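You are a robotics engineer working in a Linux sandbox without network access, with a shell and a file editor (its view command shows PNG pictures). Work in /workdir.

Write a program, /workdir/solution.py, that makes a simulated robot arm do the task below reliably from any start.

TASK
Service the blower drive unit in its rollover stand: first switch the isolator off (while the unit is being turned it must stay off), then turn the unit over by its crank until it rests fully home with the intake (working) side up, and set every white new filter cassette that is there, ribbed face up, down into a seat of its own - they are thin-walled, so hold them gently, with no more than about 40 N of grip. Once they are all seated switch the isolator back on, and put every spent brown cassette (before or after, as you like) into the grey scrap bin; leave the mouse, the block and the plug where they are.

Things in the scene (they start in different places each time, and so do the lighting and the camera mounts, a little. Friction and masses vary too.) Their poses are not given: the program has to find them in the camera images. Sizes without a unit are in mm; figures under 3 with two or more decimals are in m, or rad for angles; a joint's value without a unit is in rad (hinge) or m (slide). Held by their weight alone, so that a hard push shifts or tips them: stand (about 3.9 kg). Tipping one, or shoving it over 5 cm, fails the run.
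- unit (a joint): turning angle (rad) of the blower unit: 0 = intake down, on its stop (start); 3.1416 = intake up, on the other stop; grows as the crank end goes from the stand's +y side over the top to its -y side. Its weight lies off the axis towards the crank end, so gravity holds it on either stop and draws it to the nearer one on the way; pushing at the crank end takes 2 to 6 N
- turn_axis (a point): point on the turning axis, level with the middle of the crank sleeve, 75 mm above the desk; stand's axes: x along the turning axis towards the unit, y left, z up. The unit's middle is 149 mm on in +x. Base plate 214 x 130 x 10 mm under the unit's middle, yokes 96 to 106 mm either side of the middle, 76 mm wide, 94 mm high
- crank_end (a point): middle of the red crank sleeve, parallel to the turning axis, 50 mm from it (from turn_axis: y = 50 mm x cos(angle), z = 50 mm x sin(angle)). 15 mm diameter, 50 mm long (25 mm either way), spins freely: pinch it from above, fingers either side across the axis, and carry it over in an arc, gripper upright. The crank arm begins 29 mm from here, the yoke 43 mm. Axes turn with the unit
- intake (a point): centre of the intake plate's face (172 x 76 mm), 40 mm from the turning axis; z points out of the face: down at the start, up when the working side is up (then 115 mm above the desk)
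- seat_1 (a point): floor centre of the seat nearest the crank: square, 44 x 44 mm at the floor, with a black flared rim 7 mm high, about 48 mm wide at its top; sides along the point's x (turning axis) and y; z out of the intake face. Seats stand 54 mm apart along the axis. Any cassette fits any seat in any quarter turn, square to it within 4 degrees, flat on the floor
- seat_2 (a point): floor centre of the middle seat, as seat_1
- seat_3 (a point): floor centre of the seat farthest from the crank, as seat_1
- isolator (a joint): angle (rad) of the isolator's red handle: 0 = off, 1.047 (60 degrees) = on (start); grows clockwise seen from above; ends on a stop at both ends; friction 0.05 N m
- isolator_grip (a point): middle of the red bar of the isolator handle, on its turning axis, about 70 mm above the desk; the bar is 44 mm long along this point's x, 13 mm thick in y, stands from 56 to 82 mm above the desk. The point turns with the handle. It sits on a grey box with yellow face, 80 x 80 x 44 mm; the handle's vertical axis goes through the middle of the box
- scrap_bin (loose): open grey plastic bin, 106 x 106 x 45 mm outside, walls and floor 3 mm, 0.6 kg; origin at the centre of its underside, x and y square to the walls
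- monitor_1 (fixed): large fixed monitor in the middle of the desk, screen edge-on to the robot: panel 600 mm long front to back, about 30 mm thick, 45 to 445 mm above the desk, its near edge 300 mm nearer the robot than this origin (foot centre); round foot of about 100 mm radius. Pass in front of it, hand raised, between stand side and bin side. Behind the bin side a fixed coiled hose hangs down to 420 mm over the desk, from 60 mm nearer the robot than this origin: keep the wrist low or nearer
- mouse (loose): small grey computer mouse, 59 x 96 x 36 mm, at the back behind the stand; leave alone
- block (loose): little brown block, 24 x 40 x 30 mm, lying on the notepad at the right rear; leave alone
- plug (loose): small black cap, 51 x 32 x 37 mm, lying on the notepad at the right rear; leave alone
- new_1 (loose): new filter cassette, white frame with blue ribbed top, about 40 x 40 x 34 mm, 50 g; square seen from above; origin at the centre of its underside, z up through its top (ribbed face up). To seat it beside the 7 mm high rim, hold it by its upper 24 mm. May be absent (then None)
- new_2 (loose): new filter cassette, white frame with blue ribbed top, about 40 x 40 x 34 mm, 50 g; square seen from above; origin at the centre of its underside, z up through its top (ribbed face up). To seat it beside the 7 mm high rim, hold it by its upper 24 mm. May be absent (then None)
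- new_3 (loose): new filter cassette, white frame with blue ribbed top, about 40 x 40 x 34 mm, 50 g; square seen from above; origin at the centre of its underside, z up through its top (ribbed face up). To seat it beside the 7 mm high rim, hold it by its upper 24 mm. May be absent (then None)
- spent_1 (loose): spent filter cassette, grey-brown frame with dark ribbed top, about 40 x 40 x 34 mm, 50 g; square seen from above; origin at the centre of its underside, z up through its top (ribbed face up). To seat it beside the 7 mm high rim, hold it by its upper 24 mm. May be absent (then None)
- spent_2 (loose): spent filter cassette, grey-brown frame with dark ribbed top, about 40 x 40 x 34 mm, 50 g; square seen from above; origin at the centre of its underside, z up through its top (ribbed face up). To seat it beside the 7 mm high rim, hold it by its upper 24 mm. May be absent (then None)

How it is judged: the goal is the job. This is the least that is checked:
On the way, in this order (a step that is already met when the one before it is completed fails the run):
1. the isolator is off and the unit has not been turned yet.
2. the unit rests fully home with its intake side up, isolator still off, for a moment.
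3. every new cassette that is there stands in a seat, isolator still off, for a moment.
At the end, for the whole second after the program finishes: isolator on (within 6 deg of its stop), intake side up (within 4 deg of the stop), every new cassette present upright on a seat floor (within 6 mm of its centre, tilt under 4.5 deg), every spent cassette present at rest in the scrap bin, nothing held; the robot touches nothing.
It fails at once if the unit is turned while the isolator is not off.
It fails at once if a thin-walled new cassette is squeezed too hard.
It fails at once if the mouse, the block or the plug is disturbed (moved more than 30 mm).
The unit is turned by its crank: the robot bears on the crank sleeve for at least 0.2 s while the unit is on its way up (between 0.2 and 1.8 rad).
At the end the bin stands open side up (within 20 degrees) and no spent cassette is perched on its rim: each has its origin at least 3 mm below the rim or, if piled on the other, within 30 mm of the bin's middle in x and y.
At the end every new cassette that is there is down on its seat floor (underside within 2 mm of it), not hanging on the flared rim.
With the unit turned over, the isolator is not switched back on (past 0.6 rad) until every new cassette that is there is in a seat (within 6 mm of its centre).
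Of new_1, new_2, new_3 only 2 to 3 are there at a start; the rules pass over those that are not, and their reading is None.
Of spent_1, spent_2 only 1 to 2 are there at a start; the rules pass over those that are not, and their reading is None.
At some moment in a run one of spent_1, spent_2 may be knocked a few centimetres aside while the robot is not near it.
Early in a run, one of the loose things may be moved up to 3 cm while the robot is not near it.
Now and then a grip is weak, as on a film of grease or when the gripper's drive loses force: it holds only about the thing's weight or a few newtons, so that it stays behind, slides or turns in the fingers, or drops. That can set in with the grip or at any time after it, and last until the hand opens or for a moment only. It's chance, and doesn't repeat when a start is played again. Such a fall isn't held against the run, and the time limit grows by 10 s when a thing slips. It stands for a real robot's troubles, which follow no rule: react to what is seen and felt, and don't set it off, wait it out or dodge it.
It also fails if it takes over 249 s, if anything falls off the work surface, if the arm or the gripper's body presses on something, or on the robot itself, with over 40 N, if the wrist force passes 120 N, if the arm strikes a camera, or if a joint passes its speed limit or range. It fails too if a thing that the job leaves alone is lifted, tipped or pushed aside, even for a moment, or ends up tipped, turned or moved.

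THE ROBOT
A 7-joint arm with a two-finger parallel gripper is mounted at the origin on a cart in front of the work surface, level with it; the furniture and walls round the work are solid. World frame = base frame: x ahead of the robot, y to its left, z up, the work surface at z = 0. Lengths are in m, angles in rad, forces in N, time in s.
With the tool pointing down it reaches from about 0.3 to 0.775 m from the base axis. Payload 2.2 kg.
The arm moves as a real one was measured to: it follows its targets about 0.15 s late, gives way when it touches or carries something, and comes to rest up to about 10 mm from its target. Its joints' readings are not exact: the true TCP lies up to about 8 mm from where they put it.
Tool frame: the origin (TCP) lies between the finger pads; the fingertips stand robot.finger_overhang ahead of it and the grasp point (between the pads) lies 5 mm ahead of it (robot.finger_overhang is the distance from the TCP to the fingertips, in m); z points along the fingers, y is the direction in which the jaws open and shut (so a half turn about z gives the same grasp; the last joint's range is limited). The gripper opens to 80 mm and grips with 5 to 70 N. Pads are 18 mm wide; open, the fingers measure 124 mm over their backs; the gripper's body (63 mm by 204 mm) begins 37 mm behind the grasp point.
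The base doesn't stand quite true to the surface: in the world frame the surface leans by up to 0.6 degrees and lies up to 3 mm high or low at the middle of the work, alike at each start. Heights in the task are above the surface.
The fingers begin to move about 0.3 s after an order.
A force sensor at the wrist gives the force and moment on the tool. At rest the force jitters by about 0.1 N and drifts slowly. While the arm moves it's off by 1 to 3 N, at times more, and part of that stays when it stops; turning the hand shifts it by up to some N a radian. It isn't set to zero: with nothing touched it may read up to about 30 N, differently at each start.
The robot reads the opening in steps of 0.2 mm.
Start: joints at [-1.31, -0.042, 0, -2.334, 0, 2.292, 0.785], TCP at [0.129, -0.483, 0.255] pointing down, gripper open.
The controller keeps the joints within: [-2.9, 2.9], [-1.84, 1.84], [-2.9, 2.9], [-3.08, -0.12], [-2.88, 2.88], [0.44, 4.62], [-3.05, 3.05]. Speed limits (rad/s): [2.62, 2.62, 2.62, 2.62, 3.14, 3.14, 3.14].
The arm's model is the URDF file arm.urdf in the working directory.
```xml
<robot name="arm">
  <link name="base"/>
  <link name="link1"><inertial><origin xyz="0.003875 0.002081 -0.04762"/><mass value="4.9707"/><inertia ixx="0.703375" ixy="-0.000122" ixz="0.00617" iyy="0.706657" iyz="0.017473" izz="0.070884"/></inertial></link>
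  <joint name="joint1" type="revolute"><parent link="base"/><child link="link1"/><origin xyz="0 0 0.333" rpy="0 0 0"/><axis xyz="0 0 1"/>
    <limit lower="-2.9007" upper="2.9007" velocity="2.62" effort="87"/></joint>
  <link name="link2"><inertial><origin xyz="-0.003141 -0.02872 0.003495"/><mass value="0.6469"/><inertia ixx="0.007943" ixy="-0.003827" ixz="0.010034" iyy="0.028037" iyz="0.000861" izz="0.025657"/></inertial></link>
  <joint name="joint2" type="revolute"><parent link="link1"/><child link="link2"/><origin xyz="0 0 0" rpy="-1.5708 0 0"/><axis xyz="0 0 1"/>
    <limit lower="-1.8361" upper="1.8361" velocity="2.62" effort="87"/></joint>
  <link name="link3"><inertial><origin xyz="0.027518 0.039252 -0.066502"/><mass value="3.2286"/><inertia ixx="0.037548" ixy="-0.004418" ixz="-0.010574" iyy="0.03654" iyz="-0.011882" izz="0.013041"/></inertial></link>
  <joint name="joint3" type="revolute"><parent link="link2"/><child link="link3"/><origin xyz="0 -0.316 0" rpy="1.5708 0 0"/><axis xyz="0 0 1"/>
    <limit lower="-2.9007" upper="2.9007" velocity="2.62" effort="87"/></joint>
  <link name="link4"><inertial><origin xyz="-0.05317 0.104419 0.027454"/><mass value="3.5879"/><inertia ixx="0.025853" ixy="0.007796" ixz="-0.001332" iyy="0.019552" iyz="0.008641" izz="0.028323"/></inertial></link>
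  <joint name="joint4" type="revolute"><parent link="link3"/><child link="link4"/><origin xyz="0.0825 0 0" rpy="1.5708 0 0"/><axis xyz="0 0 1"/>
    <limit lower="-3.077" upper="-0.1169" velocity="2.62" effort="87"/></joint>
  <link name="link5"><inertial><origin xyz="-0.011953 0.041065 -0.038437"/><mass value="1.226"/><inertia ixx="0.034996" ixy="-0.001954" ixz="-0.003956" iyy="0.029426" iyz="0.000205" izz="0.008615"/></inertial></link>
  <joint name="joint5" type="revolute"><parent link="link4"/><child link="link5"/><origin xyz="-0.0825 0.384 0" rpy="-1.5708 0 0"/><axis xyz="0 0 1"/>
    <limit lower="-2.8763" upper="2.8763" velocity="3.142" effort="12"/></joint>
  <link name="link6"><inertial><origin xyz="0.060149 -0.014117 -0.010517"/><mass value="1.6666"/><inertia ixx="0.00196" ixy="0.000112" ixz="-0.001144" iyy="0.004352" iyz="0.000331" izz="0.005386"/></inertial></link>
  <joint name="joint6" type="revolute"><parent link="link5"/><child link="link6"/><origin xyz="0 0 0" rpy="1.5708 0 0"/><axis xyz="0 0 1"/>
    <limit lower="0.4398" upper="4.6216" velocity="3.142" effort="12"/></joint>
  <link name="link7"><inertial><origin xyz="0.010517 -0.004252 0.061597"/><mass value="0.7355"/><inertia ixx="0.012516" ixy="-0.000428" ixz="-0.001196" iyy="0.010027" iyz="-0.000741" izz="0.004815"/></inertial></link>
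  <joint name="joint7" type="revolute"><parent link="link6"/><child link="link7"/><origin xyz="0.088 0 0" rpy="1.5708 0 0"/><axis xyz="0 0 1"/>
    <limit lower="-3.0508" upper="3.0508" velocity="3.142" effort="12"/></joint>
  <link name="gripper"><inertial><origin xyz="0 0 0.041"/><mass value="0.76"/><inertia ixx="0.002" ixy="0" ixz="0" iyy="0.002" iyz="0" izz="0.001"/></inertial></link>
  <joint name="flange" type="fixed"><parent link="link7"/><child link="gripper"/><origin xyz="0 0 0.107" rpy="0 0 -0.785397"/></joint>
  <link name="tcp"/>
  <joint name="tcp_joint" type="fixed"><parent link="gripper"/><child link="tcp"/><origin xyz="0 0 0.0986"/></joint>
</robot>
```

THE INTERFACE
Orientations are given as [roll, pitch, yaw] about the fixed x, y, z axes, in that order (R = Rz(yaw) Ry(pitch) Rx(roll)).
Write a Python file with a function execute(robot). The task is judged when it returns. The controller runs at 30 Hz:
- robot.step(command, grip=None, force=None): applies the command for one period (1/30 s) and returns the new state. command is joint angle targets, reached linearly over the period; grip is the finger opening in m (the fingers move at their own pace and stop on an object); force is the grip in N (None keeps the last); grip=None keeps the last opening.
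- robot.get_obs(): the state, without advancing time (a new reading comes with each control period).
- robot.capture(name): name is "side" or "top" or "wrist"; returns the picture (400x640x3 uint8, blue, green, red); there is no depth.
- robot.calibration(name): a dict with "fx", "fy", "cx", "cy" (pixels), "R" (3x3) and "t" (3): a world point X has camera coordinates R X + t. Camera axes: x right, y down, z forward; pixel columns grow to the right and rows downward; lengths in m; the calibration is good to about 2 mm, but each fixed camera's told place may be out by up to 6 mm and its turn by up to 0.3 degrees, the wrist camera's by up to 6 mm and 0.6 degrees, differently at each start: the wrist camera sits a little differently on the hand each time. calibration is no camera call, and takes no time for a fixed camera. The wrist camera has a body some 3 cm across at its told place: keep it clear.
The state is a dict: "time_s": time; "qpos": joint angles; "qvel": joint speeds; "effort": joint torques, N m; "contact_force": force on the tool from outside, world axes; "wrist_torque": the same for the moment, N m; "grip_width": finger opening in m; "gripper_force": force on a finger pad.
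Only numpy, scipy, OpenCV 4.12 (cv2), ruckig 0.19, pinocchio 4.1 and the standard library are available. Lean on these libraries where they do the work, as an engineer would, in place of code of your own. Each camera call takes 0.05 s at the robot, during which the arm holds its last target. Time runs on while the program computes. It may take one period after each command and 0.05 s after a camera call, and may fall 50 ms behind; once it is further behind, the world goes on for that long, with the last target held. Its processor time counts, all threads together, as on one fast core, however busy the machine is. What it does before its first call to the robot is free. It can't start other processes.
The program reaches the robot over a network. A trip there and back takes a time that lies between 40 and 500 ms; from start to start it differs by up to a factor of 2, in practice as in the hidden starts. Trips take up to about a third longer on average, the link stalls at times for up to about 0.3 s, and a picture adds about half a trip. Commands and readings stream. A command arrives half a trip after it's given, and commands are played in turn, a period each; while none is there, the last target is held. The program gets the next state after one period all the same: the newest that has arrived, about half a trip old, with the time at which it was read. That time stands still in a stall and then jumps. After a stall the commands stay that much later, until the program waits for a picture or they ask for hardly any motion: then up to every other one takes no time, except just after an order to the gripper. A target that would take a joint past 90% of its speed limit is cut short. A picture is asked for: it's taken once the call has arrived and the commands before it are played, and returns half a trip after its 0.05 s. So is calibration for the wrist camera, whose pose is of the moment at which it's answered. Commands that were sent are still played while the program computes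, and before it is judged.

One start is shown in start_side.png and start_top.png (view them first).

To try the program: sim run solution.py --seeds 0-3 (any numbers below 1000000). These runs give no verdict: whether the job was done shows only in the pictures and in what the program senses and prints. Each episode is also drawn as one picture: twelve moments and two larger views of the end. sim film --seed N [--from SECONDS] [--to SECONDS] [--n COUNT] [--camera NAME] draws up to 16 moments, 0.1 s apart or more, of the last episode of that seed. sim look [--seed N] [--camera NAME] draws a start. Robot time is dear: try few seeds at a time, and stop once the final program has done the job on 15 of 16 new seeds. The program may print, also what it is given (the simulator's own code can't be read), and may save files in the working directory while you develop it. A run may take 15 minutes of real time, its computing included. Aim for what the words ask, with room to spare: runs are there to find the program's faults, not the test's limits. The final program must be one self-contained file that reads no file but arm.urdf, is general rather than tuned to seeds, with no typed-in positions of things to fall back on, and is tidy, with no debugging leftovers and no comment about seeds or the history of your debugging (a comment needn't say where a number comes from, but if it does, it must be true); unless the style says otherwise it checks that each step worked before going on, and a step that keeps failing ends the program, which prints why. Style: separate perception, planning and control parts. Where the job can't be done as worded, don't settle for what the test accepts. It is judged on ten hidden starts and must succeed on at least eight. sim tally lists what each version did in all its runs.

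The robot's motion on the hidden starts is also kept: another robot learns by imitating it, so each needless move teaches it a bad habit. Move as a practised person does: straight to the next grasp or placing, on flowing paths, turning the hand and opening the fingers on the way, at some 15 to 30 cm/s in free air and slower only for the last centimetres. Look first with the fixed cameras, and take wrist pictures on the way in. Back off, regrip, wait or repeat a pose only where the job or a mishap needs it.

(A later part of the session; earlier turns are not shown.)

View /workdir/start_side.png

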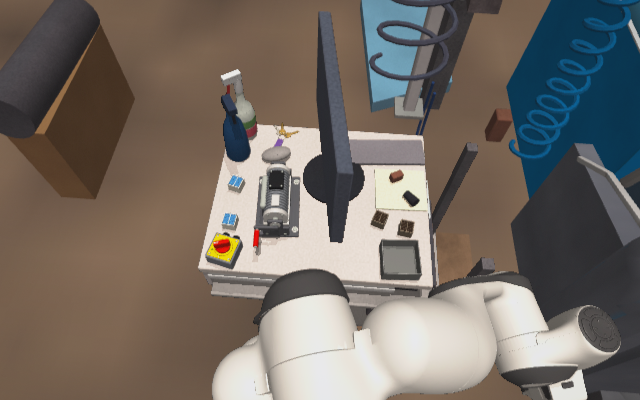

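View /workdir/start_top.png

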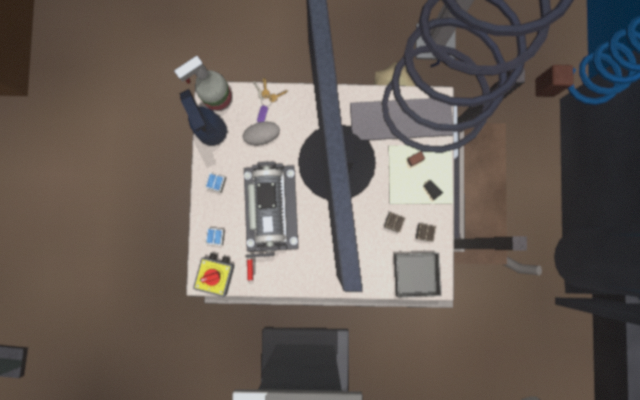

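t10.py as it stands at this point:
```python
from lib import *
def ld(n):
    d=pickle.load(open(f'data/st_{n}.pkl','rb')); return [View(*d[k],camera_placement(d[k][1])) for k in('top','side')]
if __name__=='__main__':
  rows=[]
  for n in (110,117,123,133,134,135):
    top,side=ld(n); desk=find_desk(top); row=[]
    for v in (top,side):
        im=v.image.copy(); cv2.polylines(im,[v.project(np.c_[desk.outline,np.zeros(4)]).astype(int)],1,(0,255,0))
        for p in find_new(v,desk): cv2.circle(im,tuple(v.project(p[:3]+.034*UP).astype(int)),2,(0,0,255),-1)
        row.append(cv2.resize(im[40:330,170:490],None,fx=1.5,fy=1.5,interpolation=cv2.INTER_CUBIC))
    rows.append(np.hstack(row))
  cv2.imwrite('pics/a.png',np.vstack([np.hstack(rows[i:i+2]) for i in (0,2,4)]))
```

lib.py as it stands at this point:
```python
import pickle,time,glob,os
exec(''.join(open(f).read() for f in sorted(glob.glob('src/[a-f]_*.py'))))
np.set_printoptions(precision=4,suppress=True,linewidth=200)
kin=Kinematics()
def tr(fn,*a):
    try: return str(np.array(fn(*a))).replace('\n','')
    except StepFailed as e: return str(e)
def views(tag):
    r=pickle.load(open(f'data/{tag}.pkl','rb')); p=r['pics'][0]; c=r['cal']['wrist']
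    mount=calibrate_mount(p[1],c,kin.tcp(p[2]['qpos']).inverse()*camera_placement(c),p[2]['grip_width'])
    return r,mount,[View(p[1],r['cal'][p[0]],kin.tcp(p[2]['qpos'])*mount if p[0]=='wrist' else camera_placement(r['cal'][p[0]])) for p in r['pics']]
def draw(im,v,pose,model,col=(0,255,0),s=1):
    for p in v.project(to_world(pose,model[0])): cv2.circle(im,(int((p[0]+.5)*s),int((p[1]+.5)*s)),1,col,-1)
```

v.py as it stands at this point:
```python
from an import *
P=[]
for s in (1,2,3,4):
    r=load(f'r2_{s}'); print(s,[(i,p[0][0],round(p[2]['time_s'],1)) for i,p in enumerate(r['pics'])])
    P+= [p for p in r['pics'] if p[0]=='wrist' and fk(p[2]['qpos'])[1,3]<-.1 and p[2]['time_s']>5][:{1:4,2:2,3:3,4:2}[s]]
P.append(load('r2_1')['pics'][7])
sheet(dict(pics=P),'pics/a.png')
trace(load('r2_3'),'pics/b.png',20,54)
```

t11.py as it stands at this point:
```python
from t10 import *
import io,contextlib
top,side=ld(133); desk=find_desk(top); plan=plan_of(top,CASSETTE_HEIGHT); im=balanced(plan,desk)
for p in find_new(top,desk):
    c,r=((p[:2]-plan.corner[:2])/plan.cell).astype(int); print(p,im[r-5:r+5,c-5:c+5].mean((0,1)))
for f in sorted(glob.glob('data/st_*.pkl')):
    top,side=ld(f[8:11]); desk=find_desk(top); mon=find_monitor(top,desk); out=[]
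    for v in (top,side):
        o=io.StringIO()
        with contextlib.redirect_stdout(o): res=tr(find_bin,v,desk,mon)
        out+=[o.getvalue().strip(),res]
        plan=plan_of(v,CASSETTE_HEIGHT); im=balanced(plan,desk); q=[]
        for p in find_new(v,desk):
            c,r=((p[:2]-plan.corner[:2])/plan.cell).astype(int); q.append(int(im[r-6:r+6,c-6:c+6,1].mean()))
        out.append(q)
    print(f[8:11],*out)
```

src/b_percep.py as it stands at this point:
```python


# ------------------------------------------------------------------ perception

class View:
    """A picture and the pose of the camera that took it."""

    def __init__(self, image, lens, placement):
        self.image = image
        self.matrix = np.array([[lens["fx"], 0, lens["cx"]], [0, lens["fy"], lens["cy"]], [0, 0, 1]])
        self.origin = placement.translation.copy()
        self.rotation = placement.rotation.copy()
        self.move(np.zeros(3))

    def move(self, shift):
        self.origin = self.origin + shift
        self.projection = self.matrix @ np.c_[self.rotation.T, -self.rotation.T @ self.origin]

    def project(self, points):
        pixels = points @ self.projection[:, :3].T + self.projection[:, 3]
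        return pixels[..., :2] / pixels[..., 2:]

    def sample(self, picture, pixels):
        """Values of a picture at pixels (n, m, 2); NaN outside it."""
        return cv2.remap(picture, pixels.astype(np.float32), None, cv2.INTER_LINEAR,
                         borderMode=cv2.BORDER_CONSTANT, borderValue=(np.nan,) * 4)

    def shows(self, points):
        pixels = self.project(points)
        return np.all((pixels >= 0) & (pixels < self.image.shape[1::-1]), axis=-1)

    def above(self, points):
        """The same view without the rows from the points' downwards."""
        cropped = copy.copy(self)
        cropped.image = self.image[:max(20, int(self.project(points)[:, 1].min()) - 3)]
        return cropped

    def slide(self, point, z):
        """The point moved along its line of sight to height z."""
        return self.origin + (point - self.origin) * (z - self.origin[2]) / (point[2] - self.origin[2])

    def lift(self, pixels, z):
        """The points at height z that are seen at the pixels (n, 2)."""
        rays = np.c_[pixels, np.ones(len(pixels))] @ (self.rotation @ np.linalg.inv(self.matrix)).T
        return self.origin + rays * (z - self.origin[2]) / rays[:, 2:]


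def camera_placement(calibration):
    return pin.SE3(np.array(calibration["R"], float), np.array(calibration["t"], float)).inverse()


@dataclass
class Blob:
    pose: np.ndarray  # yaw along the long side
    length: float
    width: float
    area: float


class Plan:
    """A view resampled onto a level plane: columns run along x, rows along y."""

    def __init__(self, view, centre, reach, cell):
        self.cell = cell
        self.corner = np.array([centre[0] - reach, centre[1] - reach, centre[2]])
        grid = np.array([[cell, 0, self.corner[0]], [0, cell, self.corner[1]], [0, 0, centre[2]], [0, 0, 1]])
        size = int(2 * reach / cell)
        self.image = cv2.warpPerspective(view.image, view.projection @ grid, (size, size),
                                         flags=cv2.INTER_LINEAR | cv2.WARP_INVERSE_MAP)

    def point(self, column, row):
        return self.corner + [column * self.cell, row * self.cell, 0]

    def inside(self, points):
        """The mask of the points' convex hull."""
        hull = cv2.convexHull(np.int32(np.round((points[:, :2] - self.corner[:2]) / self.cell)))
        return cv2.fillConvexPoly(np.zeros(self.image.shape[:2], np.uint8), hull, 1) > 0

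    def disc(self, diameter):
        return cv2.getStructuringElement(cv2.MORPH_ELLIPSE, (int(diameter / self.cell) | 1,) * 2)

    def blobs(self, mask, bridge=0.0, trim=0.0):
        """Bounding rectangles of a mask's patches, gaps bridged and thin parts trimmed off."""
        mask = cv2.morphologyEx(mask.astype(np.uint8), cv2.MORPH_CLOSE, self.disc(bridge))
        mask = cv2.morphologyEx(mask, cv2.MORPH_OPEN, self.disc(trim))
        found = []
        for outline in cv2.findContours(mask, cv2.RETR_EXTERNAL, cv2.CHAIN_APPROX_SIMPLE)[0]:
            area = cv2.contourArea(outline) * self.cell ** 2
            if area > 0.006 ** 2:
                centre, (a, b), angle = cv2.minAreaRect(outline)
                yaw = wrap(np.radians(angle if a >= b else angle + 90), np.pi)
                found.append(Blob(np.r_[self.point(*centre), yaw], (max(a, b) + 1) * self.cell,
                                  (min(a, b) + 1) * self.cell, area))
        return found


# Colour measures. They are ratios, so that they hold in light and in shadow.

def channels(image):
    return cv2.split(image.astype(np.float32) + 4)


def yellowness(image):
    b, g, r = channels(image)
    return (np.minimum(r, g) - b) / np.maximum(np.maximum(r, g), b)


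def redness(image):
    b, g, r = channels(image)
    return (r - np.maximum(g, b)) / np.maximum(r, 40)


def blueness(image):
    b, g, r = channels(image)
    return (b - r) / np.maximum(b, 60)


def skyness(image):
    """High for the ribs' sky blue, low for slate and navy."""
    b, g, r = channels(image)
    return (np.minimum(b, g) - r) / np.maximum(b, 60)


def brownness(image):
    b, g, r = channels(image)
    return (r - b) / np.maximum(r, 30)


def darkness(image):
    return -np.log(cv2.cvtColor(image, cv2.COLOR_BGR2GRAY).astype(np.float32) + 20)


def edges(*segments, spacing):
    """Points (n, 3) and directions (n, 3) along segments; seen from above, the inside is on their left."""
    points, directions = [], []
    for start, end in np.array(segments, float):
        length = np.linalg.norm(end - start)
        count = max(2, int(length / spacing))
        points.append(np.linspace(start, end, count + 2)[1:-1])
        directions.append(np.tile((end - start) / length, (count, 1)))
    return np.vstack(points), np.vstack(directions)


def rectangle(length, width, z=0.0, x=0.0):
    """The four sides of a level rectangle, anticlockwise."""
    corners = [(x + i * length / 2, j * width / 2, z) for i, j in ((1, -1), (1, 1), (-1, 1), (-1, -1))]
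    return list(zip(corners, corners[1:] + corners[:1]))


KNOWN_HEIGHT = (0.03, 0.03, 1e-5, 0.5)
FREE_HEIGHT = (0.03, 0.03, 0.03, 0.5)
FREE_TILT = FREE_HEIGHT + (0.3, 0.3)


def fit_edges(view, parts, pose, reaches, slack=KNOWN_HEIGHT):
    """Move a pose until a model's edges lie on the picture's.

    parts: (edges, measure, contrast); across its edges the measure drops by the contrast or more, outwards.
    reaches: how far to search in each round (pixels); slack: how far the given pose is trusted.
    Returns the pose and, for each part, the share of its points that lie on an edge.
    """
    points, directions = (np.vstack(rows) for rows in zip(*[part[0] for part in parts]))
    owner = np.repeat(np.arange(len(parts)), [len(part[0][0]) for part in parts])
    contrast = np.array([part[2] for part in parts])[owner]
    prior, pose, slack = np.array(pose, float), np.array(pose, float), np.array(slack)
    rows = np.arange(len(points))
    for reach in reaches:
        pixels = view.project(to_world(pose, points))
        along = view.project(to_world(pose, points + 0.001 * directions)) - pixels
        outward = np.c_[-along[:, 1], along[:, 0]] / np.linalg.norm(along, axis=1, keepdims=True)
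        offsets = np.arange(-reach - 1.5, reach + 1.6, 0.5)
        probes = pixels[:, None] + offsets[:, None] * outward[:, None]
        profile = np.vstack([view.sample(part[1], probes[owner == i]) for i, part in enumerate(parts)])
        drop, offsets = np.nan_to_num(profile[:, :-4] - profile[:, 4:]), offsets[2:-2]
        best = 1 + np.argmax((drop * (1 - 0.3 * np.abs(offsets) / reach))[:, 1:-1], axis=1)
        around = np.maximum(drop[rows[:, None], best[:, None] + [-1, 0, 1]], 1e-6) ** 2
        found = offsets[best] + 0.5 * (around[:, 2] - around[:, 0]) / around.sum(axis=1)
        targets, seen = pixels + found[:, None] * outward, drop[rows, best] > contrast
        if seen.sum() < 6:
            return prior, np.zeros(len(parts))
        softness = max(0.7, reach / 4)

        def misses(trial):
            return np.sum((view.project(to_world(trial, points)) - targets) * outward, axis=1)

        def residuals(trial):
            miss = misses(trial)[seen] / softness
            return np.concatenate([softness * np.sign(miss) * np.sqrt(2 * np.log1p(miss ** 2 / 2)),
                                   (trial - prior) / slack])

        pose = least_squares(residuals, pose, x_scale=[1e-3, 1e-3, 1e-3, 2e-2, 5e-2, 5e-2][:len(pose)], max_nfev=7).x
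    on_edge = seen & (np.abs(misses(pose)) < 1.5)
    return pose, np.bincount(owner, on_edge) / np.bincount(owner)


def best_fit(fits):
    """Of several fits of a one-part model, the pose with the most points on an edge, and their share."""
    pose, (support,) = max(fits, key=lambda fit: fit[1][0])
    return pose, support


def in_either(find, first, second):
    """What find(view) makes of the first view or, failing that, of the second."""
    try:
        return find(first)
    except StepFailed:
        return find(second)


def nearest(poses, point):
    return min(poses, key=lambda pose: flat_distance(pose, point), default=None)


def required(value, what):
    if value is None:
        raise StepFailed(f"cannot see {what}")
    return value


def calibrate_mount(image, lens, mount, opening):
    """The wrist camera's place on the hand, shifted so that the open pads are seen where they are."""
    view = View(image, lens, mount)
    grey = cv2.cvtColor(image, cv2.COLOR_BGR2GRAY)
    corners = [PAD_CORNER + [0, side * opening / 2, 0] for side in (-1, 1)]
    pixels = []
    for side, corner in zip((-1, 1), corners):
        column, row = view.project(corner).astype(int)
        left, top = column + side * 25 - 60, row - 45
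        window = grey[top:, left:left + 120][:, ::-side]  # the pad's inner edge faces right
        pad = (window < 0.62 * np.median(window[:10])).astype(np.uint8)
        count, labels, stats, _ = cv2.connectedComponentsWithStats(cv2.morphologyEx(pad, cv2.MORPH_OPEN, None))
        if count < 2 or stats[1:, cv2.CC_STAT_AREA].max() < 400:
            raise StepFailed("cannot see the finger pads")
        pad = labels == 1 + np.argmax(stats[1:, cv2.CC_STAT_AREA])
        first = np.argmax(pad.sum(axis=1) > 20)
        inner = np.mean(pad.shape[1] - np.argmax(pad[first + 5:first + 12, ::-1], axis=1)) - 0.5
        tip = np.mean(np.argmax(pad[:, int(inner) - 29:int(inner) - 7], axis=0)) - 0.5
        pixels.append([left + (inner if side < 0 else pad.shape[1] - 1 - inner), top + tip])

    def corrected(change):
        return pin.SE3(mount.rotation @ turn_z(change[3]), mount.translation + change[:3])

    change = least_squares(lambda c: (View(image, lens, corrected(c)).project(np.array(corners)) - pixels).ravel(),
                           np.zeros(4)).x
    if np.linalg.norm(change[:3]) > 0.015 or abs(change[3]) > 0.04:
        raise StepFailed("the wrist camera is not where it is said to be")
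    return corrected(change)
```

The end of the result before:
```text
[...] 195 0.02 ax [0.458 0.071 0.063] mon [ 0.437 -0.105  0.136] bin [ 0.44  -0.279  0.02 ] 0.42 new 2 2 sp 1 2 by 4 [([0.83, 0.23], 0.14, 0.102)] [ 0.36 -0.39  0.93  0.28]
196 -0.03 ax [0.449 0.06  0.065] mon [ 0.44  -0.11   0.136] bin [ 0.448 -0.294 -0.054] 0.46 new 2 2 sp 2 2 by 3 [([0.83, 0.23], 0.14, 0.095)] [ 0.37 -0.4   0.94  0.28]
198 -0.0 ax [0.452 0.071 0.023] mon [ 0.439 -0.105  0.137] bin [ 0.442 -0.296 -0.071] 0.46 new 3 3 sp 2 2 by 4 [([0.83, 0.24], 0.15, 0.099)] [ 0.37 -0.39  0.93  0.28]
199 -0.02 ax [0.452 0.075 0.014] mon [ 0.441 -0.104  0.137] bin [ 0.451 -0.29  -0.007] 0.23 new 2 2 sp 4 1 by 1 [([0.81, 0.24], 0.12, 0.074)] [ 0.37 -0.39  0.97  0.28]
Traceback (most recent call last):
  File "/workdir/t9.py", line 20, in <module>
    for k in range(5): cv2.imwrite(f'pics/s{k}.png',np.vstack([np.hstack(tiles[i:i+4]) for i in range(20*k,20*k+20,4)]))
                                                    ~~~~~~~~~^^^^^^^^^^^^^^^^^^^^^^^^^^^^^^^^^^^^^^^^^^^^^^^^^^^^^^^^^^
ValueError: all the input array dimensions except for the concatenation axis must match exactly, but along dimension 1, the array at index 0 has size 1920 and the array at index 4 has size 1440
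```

```bash
cd /workdir && cat > t13.py <<'E'
from t10 import *
import sys
rows=[]
for n in sys.argv[1:]:
    top,side=ld(n); desk=find_desk(top); row=[]
    for v in (top,side):
        im=v.image.copy(); cv2.polylines(im,[v.project(np.c_[desk.outline,np.zeros(4)]).astype(int)],1,(0,255,0))
        for p in find_new(v,desk): cv2.circle(im,tuple(v.project(p[:3]+.034*UP).astype(int)),2,(0,0,255),-1)
        for p in find_spent(v,desk): cv2.circle(im,tuple(v.project(p[:3]+.034*UP).astype(int)),2,(0,255,0),-1)
        row.append(cv2.resize(im[40:330,170:490],None,fx=1.5,fy=1.5,interpolation=cv2.INTER_CUBIC)); cv2.putText(row[-1],n,(5,15),0,.5,(0,255,0),1)
    rows.append(np.hstack(row))
cv2.imwrite('pics/a.png',np.vstack([np.hstack(rows[i:i+2]) for i in range(0,len(rows),2)]))
d=pickle.load(open('data/st_177.pkl','rb')); cv2.imwrite('pics/b.png',cv2.resize(d['wrist'][0],None,fx=2,fy=2))
E
python t13.py 151 154 161 184 174 199 162 179
```

View /workdir/pics/a.png

View /workdir/pics/b.png

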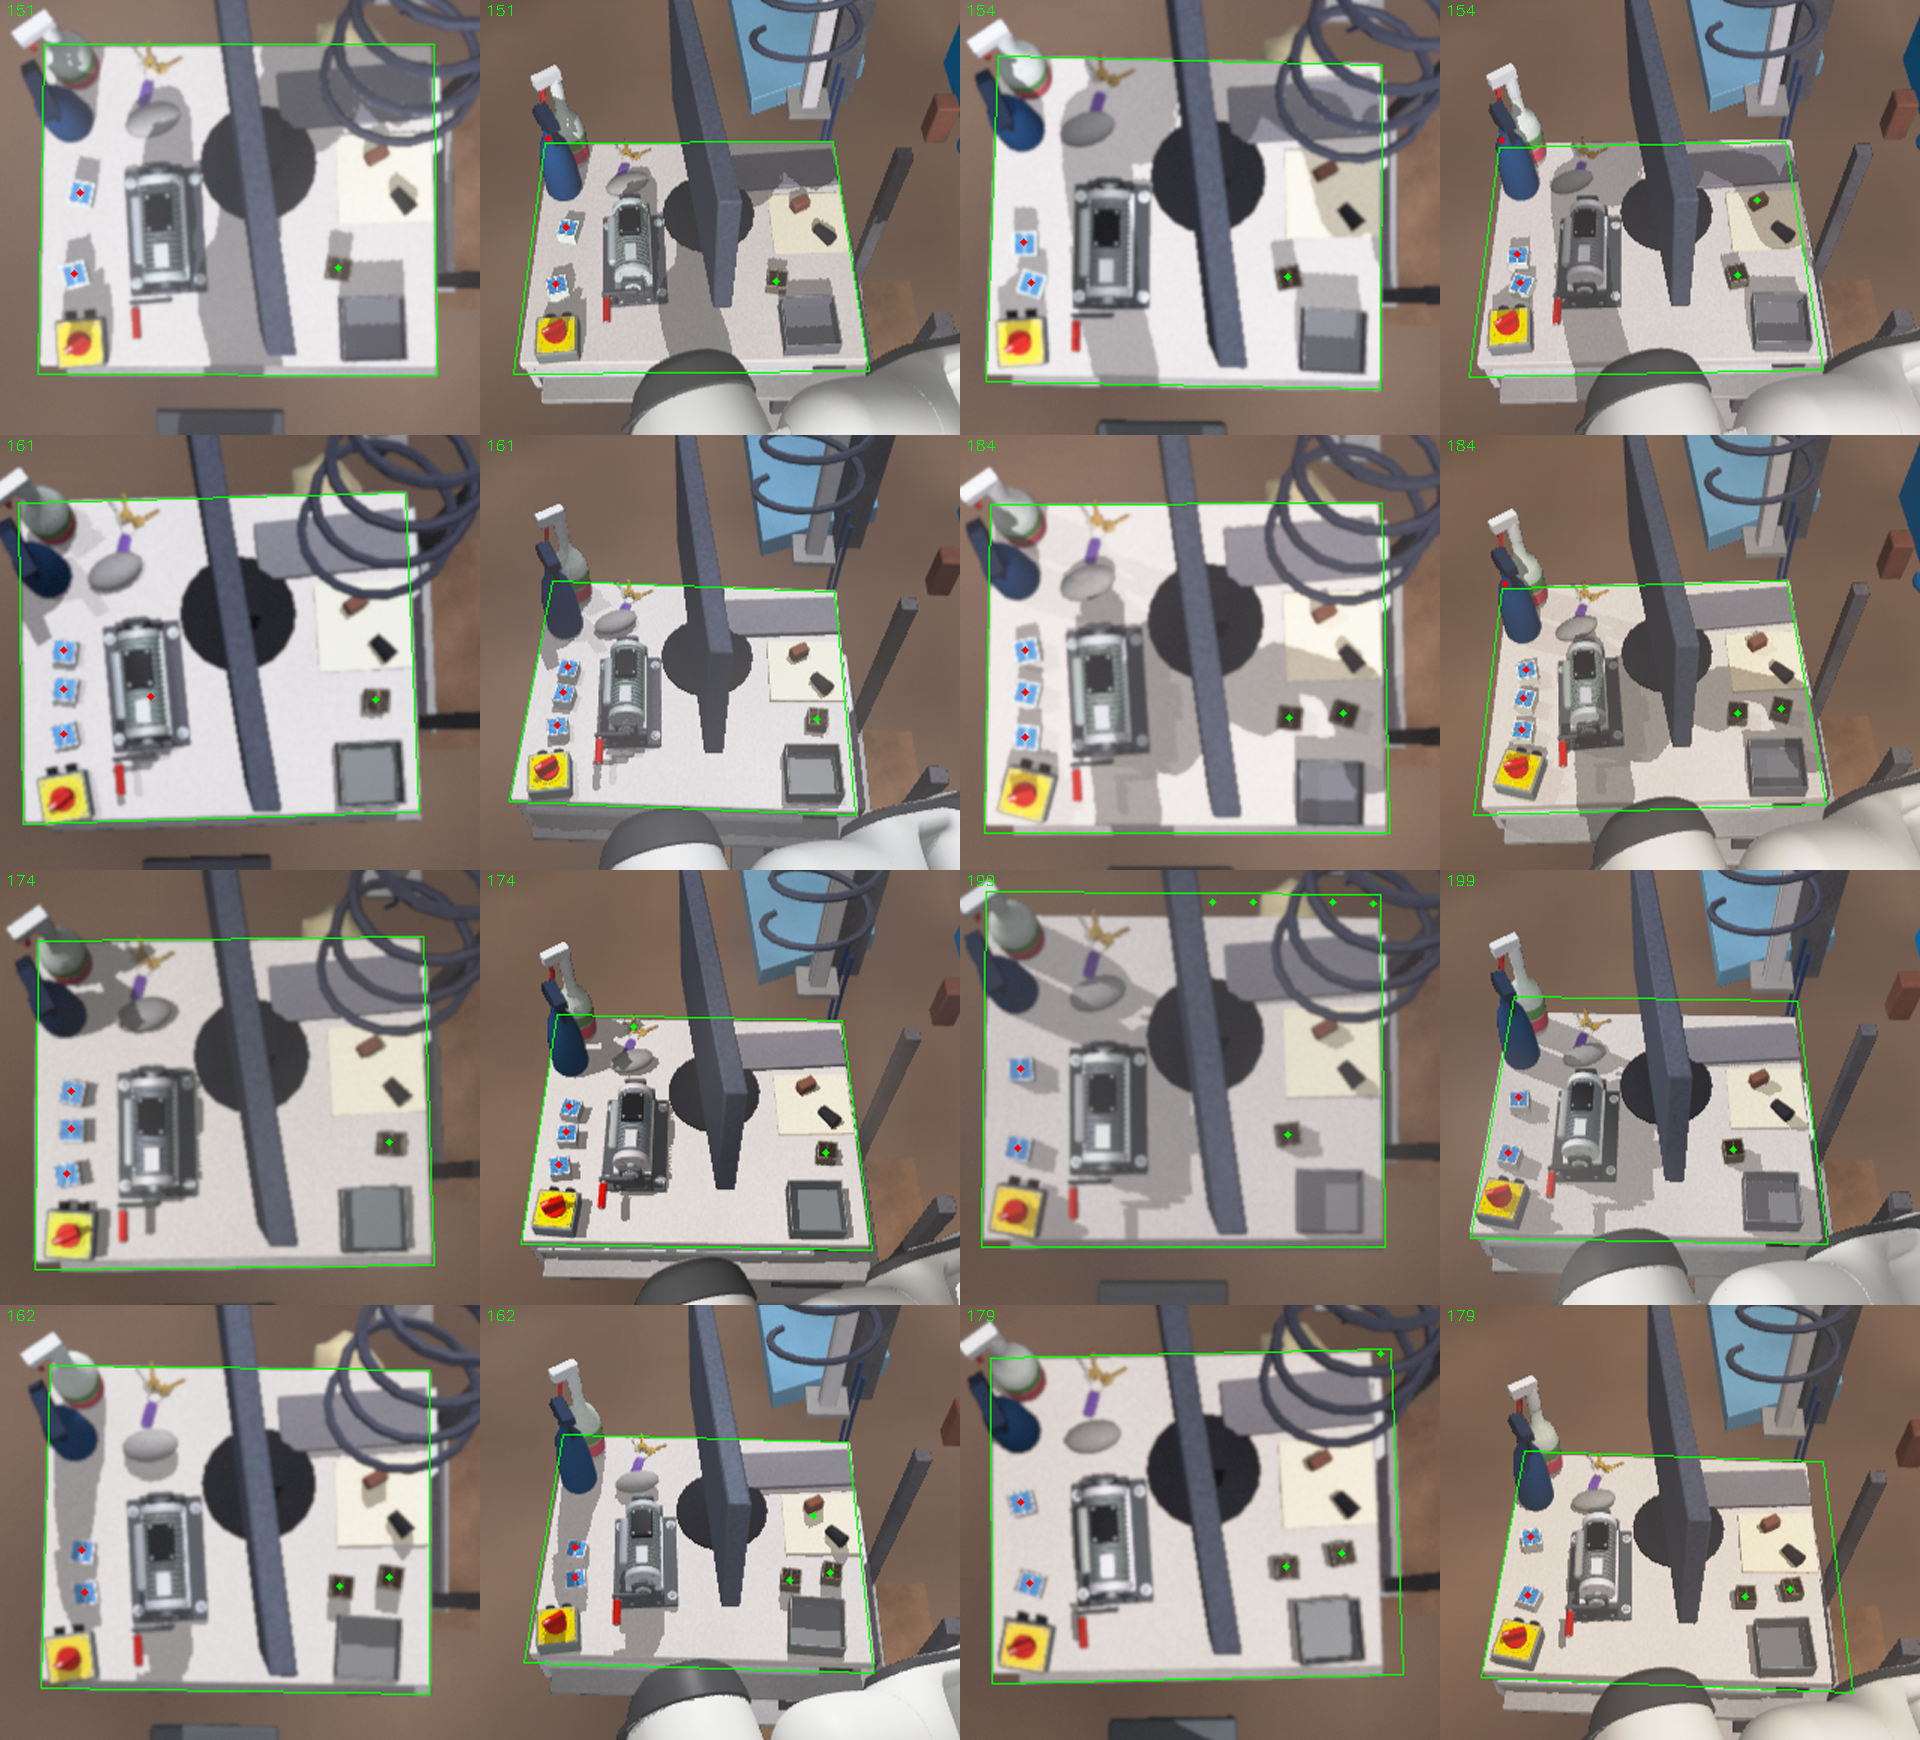

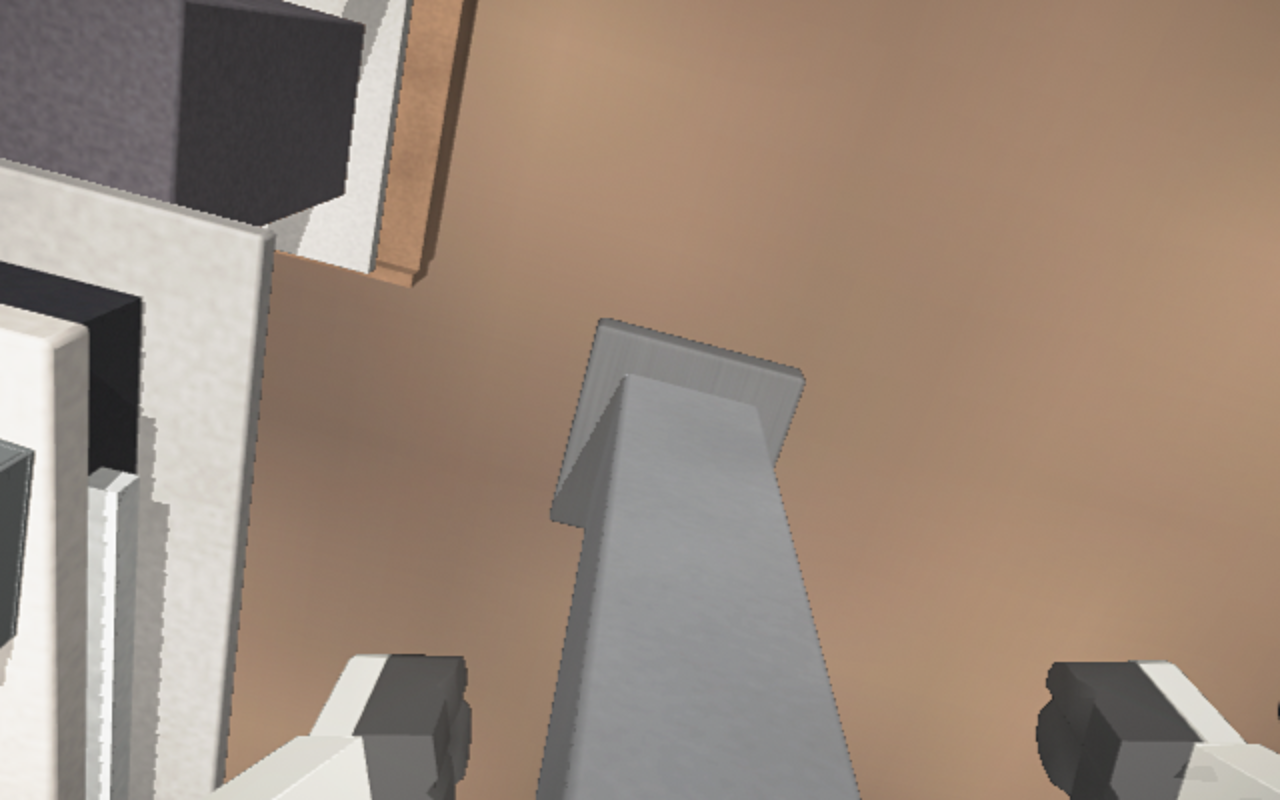

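```bash
cd /workdir && cat > t14.py <<'E'
from lib import *
out={}
for f in sorted(glob.glob('data/st_*.pkl')):
    d=pickle.load(open(f,'rb')); c=d['wrist'][1]; told=kin.tcp(d['obs']['qpos']).inverse()*camera_placement(c)
    try: m=calibrate_mount(d['wrist'][0],c,told,d['obs']['grip_width']); out[f]=np.r_[1000*(m.translation-told.translation),1000*pin.log3(told.rotation.T@m.rotation)[2]]
    except StepFailed: out[f]=np.full(4,np.nan)
import sys
if len(sys.argv)>1: pickle.dump(out,open('data/mounts.pk','wb'))
old=pickle.load(open('data/mounts.pk','rb')); A=np.array(list(out.values())); D=A-np.array(list(old.values()))
print(np.nanmean(A,0),np.nanstd(A,0),np.nanmax(abs(A),0),np.isnan(A[:,0]).sum()); print(np.nanmean(D,0),np.nanstd(D,0))
for f,a,d in zip(out,A,D):
    if not abs(d[:3]).max()<0.5 or np.linalg.norm(a[:3])>8: print(f,a,d)
E
python t14.py save; python - <<'E'
def sub(f,a,b):
    s=open(f).read(); assert s.count(a)==1,(f,a,s.count(a)); open(f,'w').write(s.replace(a,b))
f='src/b_percep.py'
sub(f,'''    grey = cv2.cvtColor(image, cv2.COLOR_BGR2GRAY)
    corners''','''    corners''')
sub(f,"window = grey[top:, left:left + 120][:, ::-side]  # the pad's inner edge faces right","window = image[top:, left:left + 120, 2][:, ::-side]  # in red; the pad's inner edge faces right")
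E
python t14.py
cat > t15.py <<'E'
from t10 import *
ims=[]
for n in (174,134,135,199,133,151):
    view,_=ld(n); desk=find_desk(view)
    plan = plan_of(view, MONITOR_TOP)
    grey = cv2.cvtColor(plan.image, cv2.COLOR_BGR2GRAY)
    over_desk = plan.inside(view.lift(view.project(np.c_[desk.outline, np.zeros(4)]), MONITOR_TOP))
    white = np.percentile(grey[over_desk], 80)
    tint = np.median(blueness(plan.image)[over_desk & (grey >= white)])
    b=cv2.GaussianBlur(blueness(plan.image), None, 1.5)-tint
    ims.append(np.vstack([plan.image,cv2.applyColorMap(np.uint8(np.clip(b/0.3,0,1)*255),cv2.COLORMAP_JET),cv2.cvtColor(np.uint8((b>.1)&over_desk&(grey>.22*white))*255,8)])[:,100:400])
cv2.imwrite('pics/a.png',np.hstack(ims))
E
python t15.py
```

View /workdir/pics/a.png

```text
[ 0.6485 -0.6879 -1.2855 -3.1478] [2.6733 2.6714 2.9045 5.7522] [ 8.2045  8.9281  8.3433 25.1097] 1
[0. 0. 0. 0.] [0. 0. 0. 0.]
data/st_162.pkl [ -8.2045   0.9191   0.8561 -10.0051] [0. 0. 0. 0.]
data/st_168.pkl [  5.2253  -8.9281  -8.3433 -25.1097] [0. 0. 0. 0.]
data/st_177.pkl [nan nan nan nan] [nan nan nan nan]
[ 0.6495 -0.6642 -1.3078 -3.0764] [2.5336 2.5702 2.8031 5.3841] [ 6.0591  6.4175  7.5844 14.4061] 0
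[ 0.0233  0.0385 -0.0178  0.1702] [0.5405 0.4648 0.8184 1.7288]
data/st_106.pkl [-0.0682 -1.1996  1.1812 -1.0102] [ 0.5895 -0.4169 -0.6989  0.1527]
data/st_162.pkl [-4.6539  2.2705 -3.9838 -9.5311] [ 3.5506  1.3514 -4.84    0.474 ]
data/st_168.pkl [ 1.2928 -4.5487 -1.9113 -7.977 ] [-3.9325  4.3794  6.432  17.1328]
data/st_177.pkl [ -1.5458  -2.1108  -1.7438 -12.7671] [nan nan nan nan]
```

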